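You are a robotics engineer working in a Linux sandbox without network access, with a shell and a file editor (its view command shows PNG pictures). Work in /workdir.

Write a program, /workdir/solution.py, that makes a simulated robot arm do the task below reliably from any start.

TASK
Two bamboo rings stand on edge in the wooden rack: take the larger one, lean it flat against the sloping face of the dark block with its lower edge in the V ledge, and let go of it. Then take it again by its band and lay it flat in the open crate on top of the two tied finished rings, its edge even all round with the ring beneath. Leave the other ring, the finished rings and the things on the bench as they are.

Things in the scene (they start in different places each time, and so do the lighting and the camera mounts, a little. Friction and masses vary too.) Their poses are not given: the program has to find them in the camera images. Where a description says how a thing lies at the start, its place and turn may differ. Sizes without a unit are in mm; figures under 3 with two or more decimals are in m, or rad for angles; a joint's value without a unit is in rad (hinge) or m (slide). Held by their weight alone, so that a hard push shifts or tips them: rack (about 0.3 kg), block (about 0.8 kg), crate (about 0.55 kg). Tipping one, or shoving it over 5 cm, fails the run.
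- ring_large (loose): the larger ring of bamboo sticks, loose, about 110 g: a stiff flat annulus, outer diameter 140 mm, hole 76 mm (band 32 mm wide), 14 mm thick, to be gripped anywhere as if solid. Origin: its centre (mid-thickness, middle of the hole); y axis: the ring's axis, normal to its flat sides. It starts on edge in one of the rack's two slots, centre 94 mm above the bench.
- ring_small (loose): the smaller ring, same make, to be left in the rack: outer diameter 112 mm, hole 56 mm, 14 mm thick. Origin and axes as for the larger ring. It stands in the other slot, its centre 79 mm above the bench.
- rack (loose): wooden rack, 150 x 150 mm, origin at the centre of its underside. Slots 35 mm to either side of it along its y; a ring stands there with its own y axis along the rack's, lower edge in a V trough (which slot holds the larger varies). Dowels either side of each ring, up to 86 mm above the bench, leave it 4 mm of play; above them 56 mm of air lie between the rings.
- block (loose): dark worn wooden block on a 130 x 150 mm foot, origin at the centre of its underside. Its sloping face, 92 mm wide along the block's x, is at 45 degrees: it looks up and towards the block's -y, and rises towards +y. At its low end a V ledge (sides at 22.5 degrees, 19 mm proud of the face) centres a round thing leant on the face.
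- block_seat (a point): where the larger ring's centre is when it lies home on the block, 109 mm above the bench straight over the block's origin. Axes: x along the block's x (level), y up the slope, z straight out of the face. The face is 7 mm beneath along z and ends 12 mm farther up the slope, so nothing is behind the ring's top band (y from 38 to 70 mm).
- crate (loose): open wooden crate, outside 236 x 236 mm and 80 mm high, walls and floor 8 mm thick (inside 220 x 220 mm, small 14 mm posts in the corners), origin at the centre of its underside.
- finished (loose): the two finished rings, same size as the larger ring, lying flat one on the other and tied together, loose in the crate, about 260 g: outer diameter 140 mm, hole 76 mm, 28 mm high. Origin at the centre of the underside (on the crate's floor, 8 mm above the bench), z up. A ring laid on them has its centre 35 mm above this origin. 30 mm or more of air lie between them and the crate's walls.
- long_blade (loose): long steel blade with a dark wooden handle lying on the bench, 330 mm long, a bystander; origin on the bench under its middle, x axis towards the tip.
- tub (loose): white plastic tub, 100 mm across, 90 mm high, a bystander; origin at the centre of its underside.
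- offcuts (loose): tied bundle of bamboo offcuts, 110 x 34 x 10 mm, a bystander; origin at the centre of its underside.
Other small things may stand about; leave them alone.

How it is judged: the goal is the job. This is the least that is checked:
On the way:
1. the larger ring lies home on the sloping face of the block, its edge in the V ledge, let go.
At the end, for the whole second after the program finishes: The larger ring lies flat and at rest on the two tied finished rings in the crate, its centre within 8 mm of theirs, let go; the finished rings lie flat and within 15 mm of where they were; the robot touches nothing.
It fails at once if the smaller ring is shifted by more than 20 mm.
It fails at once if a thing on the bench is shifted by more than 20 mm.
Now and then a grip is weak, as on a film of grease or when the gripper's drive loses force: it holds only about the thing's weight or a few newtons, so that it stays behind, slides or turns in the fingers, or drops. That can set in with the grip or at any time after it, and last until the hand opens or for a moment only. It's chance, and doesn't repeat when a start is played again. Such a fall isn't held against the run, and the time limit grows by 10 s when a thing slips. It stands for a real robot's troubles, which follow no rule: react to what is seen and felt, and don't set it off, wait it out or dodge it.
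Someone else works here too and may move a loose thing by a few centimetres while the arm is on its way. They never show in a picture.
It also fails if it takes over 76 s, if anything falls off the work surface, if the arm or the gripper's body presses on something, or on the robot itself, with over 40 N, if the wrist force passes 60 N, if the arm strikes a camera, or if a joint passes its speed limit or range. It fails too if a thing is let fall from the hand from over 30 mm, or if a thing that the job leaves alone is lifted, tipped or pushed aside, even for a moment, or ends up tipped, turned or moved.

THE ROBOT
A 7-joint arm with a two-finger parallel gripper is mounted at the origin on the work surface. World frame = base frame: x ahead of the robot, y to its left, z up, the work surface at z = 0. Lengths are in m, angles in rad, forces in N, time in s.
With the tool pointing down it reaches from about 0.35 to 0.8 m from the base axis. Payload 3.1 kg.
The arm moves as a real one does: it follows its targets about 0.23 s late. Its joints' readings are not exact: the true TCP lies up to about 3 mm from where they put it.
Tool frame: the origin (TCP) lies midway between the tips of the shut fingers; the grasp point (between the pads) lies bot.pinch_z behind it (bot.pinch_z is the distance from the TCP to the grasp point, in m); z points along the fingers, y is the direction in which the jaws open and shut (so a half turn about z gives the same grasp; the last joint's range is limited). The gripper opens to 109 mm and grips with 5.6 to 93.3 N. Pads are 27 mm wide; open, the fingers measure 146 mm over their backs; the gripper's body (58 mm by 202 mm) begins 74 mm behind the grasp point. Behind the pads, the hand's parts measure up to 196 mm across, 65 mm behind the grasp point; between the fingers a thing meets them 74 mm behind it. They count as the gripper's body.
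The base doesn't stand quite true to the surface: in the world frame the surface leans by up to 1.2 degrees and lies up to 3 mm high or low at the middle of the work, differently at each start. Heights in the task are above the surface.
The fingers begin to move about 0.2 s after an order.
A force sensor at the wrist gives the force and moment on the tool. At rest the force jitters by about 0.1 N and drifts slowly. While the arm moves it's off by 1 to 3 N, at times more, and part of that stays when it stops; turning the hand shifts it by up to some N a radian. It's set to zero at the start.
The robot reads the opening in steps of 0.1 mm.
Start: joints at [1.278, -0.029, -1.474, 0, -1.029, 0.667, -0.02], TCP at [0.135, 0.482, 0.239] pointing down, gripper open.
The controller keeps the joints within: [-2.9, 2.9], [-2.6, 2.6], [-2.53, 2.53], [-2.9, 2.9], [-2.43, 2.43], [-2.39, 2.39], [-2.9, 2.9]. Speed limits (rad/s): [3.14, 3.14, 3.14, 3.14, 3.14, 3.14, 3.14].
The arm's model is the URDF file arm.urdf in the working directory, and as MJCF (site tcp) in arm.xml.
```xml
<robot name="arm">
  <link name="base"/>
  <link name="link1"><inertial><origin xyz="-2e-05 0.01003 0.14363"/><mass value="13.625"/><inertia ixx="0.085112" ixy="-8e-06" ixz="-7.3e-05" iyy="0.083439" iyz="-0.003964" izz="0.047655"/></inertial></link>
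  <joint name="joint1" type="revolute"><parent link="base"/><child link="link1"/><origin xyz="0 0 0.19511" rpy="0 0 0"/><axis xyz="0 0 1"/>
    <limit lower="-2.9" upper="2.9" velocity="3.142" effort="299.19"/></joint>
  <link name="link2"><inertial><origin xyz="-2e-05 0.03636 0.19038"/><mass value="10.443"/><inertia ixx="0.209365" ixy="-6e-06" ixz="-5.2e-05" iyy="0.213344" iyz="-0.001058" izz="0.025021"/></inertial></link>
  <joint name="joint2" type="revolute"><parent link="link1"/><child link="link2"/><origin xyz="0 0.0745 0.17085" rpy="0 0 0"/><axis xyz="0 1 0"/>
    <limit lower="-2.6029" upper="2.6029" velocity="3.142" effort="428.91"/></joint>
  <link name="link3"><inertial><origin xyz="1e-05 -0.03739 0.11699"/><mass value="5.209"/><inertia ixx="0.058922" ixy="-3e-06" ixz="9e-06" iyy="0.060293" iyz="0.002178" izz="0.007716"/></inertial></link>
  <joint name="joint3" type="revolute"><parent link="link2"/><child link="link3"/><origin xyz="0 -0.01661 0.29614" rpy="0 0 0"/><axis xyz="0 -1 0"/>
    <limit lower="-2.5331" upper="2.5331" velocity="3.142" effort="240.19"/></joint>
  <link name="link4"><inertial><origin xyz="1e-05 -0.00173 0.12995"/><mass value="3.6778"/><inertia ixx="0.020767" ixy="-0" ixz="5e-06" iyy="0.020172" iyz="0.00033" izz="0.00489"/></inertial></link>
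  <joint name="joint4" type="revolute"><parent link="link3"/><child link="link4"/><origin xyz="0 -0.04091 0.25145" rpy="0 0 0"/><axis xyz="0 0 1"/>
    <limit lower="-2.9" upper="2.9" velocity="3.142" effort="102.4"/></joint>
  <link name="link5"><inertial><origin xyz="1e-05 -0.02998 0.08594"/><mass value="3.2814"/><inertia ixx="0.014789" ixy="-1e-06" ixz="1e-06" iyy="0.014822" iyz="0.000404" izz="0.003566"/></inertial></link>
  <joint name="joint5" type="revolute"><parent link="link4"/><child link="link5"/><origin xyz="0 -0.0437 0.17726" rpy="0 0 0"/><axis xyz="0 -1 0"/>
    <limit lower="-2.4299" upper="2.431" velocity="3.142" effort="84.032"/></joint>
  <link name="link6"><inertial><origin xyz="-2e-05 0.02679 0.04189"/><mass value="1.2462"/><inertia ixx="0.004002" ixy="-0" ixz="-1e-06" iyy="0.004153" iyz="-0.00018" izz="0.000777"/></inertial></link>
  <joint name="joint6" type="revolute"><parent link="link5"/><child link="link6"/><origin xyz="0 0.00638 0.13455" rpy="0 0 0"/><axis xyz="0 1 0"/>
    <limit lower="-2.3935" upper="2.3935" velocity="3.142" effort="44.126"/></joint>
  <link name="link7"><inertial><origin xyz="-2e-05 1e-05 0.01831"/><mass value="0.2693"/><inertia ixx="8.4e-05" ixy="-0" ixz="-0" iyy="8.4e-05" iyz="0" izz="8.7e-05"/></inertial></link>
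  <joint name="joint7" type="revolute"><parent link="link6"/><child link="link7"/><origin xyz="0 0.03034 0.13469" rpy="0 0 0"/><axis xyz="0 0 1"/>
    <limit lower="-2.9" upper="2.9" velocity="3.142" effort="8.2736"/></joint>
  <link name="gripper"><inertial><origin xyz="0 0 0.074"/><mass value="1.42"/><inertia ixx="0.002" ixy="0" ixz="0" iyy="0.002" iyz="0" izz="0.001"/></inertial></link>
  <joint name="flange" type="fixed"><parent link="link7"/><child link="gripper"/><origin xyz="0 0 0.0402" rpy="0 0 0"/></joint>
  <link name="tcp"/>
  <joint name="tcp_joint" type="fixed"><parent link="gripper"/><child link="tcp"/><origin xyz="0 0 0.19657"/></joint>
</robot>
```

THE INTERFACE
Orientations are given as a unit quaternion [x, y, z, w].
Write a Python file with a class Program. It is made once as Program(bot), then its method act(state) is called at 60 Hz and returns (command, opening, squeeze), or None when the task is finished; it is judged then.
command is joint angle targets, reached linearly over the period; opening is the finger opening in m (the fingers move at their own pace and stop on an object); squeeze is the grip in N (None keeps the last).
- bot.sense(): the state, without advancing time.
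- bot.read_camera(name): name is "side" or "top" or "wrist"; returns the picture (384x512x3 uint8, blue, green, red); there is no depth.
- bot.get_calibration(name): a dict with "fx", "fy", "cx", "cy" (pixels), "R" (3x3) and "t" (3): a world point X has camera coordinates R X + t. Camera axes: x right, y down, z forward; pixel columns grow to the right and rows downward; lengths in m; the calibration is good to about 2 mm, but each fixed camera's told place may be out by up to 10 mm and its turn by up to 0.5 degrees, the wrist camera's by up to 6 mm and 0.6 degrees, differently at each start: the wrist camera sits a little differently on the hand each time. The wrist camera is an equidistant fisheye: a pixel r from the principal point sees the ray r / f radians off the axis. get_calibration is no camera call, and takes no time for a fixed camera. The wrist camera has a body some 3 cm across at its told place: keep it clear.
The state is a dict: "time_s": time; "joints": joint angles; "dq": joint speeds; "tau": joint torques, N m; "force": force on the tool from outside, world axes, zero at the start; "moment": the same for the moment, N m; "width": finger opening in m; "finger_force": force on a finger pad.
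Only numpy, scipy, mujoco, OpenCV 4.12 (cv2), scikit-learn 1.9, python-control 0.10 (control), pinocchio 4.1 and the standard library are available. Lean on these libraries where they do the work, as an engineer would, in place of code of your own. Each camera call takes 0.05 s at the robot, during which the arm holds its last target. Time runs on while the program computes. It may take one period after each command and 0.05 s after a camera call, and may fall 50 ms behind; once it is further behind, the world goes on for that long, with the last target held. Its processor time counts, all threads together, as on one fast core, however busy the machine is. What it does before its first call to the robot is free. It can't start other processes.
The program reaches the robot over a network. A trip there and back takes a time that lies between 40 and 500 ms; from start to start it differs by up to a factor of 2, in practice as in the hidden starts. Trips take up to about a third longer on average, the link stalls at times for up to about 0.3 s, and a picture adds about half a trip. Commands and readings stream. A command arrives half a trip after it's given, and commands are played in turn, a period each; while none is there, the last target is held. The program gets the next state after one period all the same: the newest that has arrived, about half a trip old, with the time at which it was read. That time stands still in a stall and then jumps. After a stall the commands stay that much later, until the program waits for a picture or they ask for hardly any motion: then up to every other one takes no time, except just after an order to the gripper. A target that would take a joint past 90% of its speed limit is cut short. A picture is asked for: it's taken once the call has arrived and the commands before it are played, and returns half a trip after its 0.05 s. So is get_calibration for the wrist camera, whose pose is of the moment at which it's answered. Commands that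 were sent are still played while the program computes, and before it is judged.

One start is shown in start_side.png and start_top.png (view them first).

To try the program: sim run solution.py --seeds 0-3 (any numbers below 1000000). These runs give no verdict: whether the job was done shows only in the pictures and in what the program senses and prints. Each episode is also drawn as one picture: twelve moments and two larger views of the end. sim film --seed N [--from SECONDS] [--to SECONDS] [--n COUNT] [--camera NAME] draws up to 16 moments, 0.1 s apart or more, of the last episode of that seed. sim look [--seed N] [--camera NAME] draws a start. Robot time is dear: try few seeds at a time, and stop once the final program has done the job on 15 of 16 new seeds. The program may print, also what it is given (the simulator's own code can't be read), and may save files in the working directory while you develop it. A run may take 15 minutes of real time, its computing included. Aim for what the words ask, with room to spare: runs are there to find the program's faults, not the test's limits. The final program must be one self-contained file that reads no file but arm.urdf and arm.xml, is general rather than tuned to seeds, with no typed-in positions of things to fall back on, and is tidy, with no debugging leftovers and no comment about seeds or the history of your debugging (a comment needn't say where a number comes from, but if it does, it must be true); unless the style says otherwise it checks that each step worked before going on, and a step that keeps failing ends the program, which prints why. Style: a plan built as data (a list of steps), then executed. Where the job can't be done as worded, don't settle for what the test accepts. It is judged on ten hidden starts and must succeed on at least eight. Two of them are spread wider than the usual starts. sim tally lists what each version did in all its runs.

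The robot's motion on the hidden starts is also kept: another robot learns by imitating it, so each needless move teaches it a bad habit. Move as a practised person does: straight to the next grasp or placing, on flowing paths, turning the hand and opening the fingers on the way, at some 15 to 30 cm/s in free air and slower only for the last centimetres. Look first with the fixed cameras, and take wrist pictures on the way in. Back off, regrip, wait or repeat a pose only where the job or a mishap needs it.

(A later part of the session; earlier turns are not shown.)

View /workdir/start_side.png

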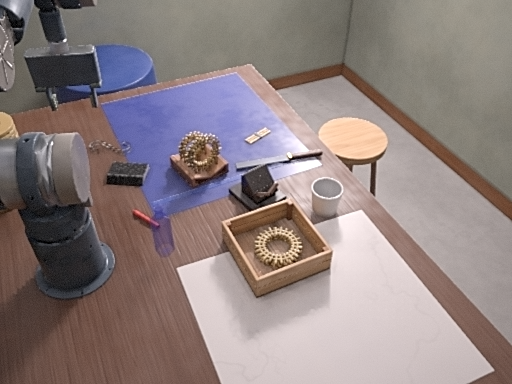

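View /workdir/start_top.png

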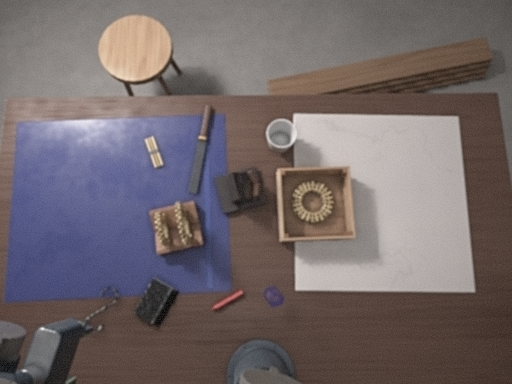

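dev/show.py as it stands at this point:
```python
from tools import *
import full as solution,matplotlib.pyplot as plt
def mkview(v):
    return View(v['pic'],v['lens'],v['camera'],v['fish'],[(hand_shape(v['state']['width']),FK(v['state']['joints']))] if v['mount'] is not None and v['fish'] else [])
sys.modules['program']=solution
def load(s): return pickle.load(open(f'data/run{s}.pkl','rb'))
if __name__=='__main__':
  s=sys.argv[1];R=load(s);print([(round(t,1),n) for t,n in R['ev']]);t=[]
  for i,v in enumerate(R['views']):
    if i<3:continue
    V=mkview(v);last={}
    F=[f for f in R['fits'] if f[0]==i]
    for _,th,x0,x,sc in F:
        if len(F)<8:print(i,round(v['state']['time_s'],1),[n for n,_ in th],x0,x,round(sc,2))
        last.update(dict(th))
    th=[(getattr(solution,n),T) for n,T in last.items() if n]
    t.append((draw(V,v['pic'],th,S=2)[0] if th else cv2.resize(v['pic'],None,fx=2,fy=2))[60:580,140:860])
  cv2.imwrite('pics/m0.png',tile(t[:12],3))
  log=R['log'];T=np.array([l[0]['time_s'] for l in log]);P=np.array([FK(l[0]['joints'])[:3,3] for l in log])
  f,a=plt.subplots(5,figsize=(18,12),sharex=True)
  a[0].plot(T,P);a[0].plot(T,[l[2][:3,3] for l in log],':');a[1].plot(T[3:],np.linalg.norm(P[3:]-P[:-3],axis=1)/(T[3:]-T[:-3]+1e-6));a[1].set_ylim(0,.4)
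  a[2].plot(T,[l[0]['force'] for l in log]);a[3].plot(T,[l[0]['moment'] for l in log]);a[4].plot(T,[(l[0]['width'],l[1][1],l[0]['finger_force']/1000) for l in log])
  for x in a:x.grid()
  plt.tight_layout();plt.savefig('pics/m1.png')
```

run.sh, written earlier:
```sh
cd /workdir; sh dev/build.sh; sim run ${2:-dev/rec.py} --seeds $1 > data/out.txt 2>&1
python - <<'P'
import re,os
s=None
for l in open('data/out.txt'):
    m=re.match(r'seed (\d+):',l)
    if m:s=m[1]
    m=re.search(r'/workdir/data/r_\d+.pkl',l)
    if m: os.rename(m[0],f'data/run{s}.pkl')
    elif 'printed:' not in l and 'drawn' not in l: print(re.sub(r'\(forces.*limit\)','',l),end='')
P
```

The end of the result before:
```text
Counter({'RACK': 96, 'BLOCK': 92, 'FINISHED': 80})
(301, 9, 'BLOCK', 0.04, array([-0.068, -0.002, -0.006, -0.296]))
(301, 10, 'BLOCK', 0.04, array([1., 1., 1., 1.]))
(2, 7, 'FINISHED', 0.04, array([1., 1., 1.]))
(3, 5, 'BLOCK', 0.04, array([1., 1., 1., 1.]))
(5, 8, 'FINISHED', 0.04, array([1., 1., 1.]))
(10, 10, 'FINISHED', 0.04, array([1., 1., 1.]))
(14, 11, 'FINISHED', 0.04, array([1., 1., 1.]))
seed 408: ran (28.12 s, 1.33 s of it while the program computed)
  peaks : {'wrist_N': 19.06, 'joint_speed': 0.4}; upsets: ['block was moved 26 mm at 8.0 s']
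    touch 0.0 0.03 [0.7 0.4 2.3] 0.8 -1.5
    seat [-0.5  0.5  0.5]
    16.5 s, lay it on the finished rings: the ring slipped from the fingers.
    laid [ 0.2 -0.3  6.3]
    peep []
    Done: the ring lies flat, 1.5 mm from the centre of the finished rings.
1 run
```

```bash
cd /workdir; md5sum solution.py; sim run solution.py --seeds 500-503 | sed 's/(forces.*limit)//' | grep -v printed:
```

```text
da5bbcbc40ebc5cf12505dc147fca183  solution.py
seed 500: ran (25.87 s, 1.47 s of it while the program computed)
  peaks : {'wrist_N': 6.99, 'joint_speed': 0.21}; upsets: ['block was moved 22 mm at 8.4 s']
    12.3 s, lean it on the block: the block has moved.
    15.4 s, lean it on the block: the block has moved.
    18.4 s, lean it on the block: the block has moved.
    21.4 s, lean it on the block: the block has moved.
    24.5 s, lean it on the block: the block has moved.
    Giving up: 'lean it on the block' has failed 5 times.
seed 501: ran (28.42 s, 1.37 s of it while the program computed)
  peaks : {'wrist_N': 15.16, 'joint_speed': 0.4}
    13.0 s, check that it lies home: the ring does not lie home on the block.
    Done: the ring lies flat, 0.4 mm from the centre of the finished rings.
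seed 502: ran (23.07 s, 1.07 s of it while the program computed)
  peaks : {'wrist_N': 13.96, 'joint_speed': 0.44}; upsets: ['block was moved 20 mm at 7.8 s']
    Done: the ring lies flat, 0.7 mm from the centre of the finished rings.
seed 503: ran (22.9 s, 1.11 s of it while the program computed)
  peaks : {'wrist_N': 6.69, 'joint_speed': 0.4}
    Done: the ring lies flat, 0.8 mm from the centre of the finished rings.
seed 500 drawn, picture: /workdir/pics/film_82_500.png
seed 501 drawn, picture: /workdir/pics/film_82_501.png
seed 502 drawn, picture: /workdir/pics/film_82_502.png
seed 503 drawn, picture: /workdir/pics/film_82_503.png
4 run
```

```bash
cd /workdir; sh dev/run.sh 500-501; python dev/show.py 501 | cut -c1-200; cp pics/m0.png pics/d.png; python dev/show.py 500 | cut -c1-200
```

View /workdir/pics/m0.png

View /workdir/pics/d.png

```text
seed 500: ran (27.25 s, 1.5 s of it while the program computed)
  peaks : {'wrist_N': 4.97, 'joint_speed': 0.21}; upsets: ['block was moved 22 mm at 8.4 s']
    touch 0.0 0.03 [-0.6 -4.6  1.6] -7.1 -2.1
    12.5 s, lean it on the block: the block has moved.
    touch 0.0 0.03 [-0.5 -5.1  1.7] -7.0 -2.0
    15.8 s, lean it on the block: the block has moved.
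    touch 0.0 0.03 [-0.4 -5.3  1.8] -6.7 -1.9
    19.1 s, lean it on the block: the block has moved.
    touch 0.0 0.03 [-0.4 -5.2  1.8] -6.9 -2.0
    22.5 s, lean it on the block: the block has moved.
    touch 0.0 0.03 [-0.4 -5.2  1.8] -6.8 -1.9
    25.8 s, lean it on the block: the block has moved.
    Giving up: 'lean it on the block' has failed 5 times.
seed 501: ran (25.88 s, 1.26 s of it while the program computed)
  peaks : {'wrist_N': 6.86, 'joint_speed': 0.4}
    6.5 s, lean it on the block: the ring slipped from the fingers.
    touch 0.0 0.03 [-0.4 -2.9  1.6] 1.7 1.7
    seat [ 3.1  2.7 -3.8]
    laid [ 0.2 -0.1  3. ]
    peep []
    Done: the ring lies flat, 0.1 mm from the centre of the finished rings.
2 run
[(0.0, 'look over the bench'), (0.4, 'go to the ring'), (3.6, 'take it'), (5.6, 'lean it on the block'), (6.5, 'go to the ring'), (7.2, 'take it'), (9.2, 'lean it on the block'), (14.2, 'check that it
3 3.6 ['RACK', 'LARGE', 'SMALL'] [0.5036 0.2271 0.0001 3.3985] [ 0.5187  0.2268 -0.002   3.3966] 0.52
3 3.6 ['RACK', 'LARGE', 'SMALL'] [0.5036 0.2271 0.0001 6.54  ] [0.5188 0.227  0.0051 6.5341] 0.4
3 3.6 ['LARGE', 'LARGE_HOOPS'] [0. 0. 0. 0. 0.] [-0.0004 -0.0001 -0.0004  0.0105  0.0009] 0.45
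4 7.2 ['RACK', 'LARGE', 'SMALL'] [ 0.5187  0.2268 -0.002   3.3966] [ 0.5185  0.2262 -0.0033  3.3935] 0.49
4 7.2 ['RACK', 'LARGE', 'SMALL'] [ 0.5187  0.2268 -0.002   6.5382] [0.519  0.2269 0.0055 6.535 ] 0.39
4 7.2 ['LARGE', 'LARGE_HOOPS'] [0. 0. 0. 0. 0.] [-0.0006 -0.0001 -0.0006  0.0013 -0.0027] 0.43
5 11.8 ['LARGE', 'LARGE_HOOPS'] [0. 0. 0. 0. 0.] [-0.0082 -0.      0.0002  0.002  -0.0011] 0.27
5 11.8 ['BLOCK'] [ 0.569   0.0093 -0.     -0.1228] [ 0.5814  0.01    0.0053 -0.164 ] 0.42
5 11.8 ['BLOCK'] [ 0.569   0.0093 -0.     -0.1228] [ 0.5815  0.01    0.0053 -0.164 ] 0.42
5 11.8 ['BLOCK'] [ 0.5814  0.012  -0.     -0.1708] [ 0.5815  0.01    0.0053 -0.1641] 0.42
6 13.8 ['BLOCK'] [ 0.5815  0.01    0.0053 -0.164 ] [ 0.5833  0.0108  0.0087 -0.1675] 0.39
6 13.8 ['BLOCK'] [ 0.5815  0.01    0.0053 -0.164 ] [ 0.5833  0.0108  0.0087 -0.1675] 0.39
6 13.8 ['BLOCK'] [ 0.5861  0.0133  0.0053 -0.164 ] [ 0.5833  0.0108  0.0087 -0.1676] 0.39
7 16.7 ['BLOCK', 'LARGE', 'LARGE_HOOPS'] [ 0.5815  0.01    0.0053 -0.164 ] [ 0.5841  0.0055  0.0036 -0.213 ] 0.47
7 16.7 ['LARGE', 'LARGE_HOOPS'] [0. 0. 0. 0. 0.] [ 0.0001  0.     -0.0011 -0.0136  0.0251] 0.54
7 16.7 ['LARGE', 'LARGE_HOOPS'] [0. 0. 0. 0. 0.] [ 0.0001  0.     -0.0011 -0.0136  0.0251] 0.54
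7 16.7 ['BLOCK'] [ 0.5841  0.0055  0.0036 -0.213 ] [ 0.5805  0.0023  0.0036 -0.1765] 0.44
8 20.5 ['LARGE', 'LARGE_HOOPS'] [0. 0. 0. 0. 0.] [-0.0013  0.0008 -0.0012  0.0025 -0.0136] 0.55
8 20.5 ['FINISHED', 'FINISHED_HOOPS'] [ 0.4916 -0.2545  0.    ] [ 0.5074 -0.2584  0.0037] 0.63
8 20.5 ['FINISHED', 'FINISHED_HOOPS'] [ 0.5212 -0.2598  0.    ] [ 0.5073 -0.2583  0.0046] 0.63
8 20.5 ['CRATE'] [ 0.4892 -0.2478 -0.0001 -1.2869] [ 0.5008 -0.2538  0.0037 -1.2904] 0.44
[(0.0, 'look over the bench'), (0.4, 'go to the ring'), (4.0, 'take it'), (6.0, 'lean it on the block'), (12.5, 'lean it on the block'), (15.8, 'lean it on the block'), (19.1, 'lean it on the block'),
3 4.0 ['RACK', 'LARGE', 'SMALL'] [ 0.6154  0.2756  0.     -0.4912] [ 0.6109  0.2815 -0.0044 -0.5242] 0.47
3 4.0 ['RACK', 'LARGE', 'SMALL'] [0.6154 0.2756 0.     2.6503] [0.6117 0.2816 0.0028 2.6193] 0.41
3 4.0 ['LARGE', 'LARGE_HOOPS'] [0. 0. 0. 0. 0.] [ 0.0001 -0.0001 -0.001   0.003  -0.0019] 0.41
4 8.9 ['LARGE', 'LARGE_HOOPS'] [0. 0. 0. 0. 0.] [-0.0026 -0.      0.0001  0.0003 -0.0004] 0.29
4 8.9 ['BLOCK'] [ 0.4684 -0.0084 -0.0001 -0.1086] [ 0.4771 -0.0176 -0.0051 -0.1632] 0.28
4 8.9 ['BLOCK'] [ 0.4684 -0.0084 -0.0001 -0.1086] [ 0.4771 -0.0176 -0.0051 -0.1632] 0.28
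4 8.9 ['BLOCK'] [ 0.4843 -0.0101 -0.0001 -0.1086] [ 0.4771 -0.0176 -0.0051 -0.1632] 0.28
5 10.0 ['LARGE', 'LARGE_HOOPS'] [0. 0. 0. 0. 0.] [-0.004  -0.      0.0002  0.0006 -0.0009] 0.21
5 10.0 ['BLOCK'] [ 0.4684 -0.0084 -0.0001 -0.1086] [ 0.4811 -0.0137  0.0036 -0.114 ] 0.36
5 10.0 ['BLOCK'] [ 0.4684 -0.0084 -0.0001 -0.1086] [ 0.4809 -0.0143  0.0015 -0.1148] 0.36
5 10.0 ['BLOCK'] [ 0.4799 -0.0137 -0.0001 -0.1086] [ 0.4811 -0.0137  0.0036 -0.114 ] 0.36
6 12.5 ['BLOCK'] [ 0.4811 -0.0137  0.0036 -0.114 ] [ 0.482  -0.0157  0.0031 -0.103 ] 0.28
6 12.5 ['BLOCK'] [ 0.4811 -0.0137  0.0036 -0.114 ] [ 0.4814 -0.0212 -0.0022 -0.101 ] 0.3
6 12.5 ['BLOCK'] [ 0.4858 -0.0107  0.0036 -0.17  ] [ 0.4739 -0.014  -0.0006 -0.2671] 0.33
7 13.7 ['LARGE', 'LARGE_HOOPS'] [0. 0. 0. 0. 0.] [ 0.0015 -0.      0.      0.0003 -0.0002] 0.23
7 13.7 ['BLOCK'] [ 0.4739 -0.014  -0.0006 -0.2671] [ 0.4814 -0.0155  0.0037 -0.1238] 0.3
7 13.7 ['BLOCK'] [ 0.4739 -0.014  -0.0006 -0.2671] [ 0.4814 -0.0155  0.0037 -0.1238] 0.3
7 13.7 ['BLOCK'] [ 0.4904 -0.0131 -0.0006 -0.1871] [ 0.4814 -0.0155  0.0037 -0.1237] 0.3
8 15.8 ['BLOCK'] [ 0.4814 -0.0155  0.0037 -0.1237] [ 0.4823 -0.0178  0.0032 -0.1094] 0.28
8 15.8 ['BLOCK'] [ 0.4814 -0.0155  0.0037 -0.1237] [ 0.4816 -0.0233 -0.0022 -0.1087] 0.29
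8 15.8 ['BLOCK'] [ 0.4859 -0.0118  0.0037 -0.1717] [ 0.4743 -0.0158 -0.0003 -0.2761] 0.33
9 17.0 ['LARGE', 'LARGE_HOOPS'] [0. 0. 0. 0. 0.] [ 0.0015 -0.      0.      0.0003 -0.0002] 0.23
9 17.0 ['BLOCK'] [ 0.4743 -0.0158 -0.0003 -0.2761] [ 0.4818 -0.0176  0.0041 -0.1294] 0.29
9 17.0 ['BLOCK'] [ 0.4743 -0.0158 -0.0003 -0.2761] [ 0.4818 -0.0176  0.0041 -0.1294] 0.29
9 17.0 ['BLOCK'] [ 0.4908 -0.015  -0.0003 -0.1961] [ 0.4819 -0.0176  0.0041 -0.1294] 0.29
10 19.1 ['BLOCK'] [ 0.4819 -0.0176  0.0041 -0.1294] [ 0.4829 -0.0198  0.0035 -0.1162] 0.27
10 19.1 ['BLOCK'] [ 0.4819 -0.0176  0.0041 -0.1294] [ 0.4828 -0.0197  0.0036 -0.1171] 0.27
10 19.1 ['BLOCK'] [ 0.4863 -0.014   0.0041 -0.1534] [ 0.475  -0.0181 -0.     -0.2818] 0.33
11 20.3 ['LARGE', 'LARGE_HOOPS'] [0. 0. 0. 0. 0.] [ 0.0002 -0.      0.      0.0005 -0.0003] 0.23
11 20.3 ['BLOCK'] [ 0.475  -0.0181 -0.     -0.2818] [ 0.4826 -0.0196  0.0041 -0.133 ] 0.3
11 20.3 ['BLOCK'] [ 0.475  -0.0181 -0.     -0.2818] [ 0.4826 -0.0196  0.0041 -0.133 ] 0.3
11 20.3 ['BLOCK'] [ 0.4915 -0.0174 -0.     -0.2018] [ 0.4826 -0.0196  0.0041 -0.1329] 0.3
12 22.5 ['BLOCK'] [ 0.4826 -0.0196  0.0041 -0.1329] [ 0.4837 -0.0219  0.0035 -0.1188] 0.28
12 22.5 ['BLOCK'] [ 0.4826 -0.0196  0.0041 -0.1329] [ 0.4837 -0.0219  0.0036 -0.1193] 0.28
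12 22.5 ['BLOCK'] [ 0.4871 -0.0161  0.0041 -0.1569] [ 0.4756 -0.0201  0.     -0.2858] 0.34
13 23.7 ['LARGE', 'LARGE_HOOPS'] [0. 0. 0. 0. 0.] [ 0.0001 -0.      0.      0.0007 -0.0003] 0.24
13 23.7 ['BLOCK'] [ 0.4756 -0.0201  0.     -0.2858] [ 0.4831 -0.0218  0.0042 -0.1366] 0.3
13 23.7 ['BLOCK'] [ 0.4756 -0.0201  0.     -0.2858] [ 0.4831 -0.0218  0.0042 -0.1366] 0.3
13 23.7 ['BLOCK'] [ 0.4921 -0.0194  0.     -0.2058] [ 0.4831 -0.0217  0.0042 -0.1366] 0.3
14 25.8 ['BLOCK'] [ 0.4831 -0.0218  0.0042 -0.1366] [ 0.4842 -0.0239  0.0037 -0.1232] 0.28
14 25.8 ['BLOCK'] [ 0.4831 -0.0218  0.0042 -0.1366] [ 0.4833 -0.0295 -0.0017 -0.1237] 0.3
14 25.8 ['BLOCK'] [ 0.4876 -0.0182  0.0042 -0.1606] [ 0.4761 -0.0223 -0.     -0.2903] 0.34
```

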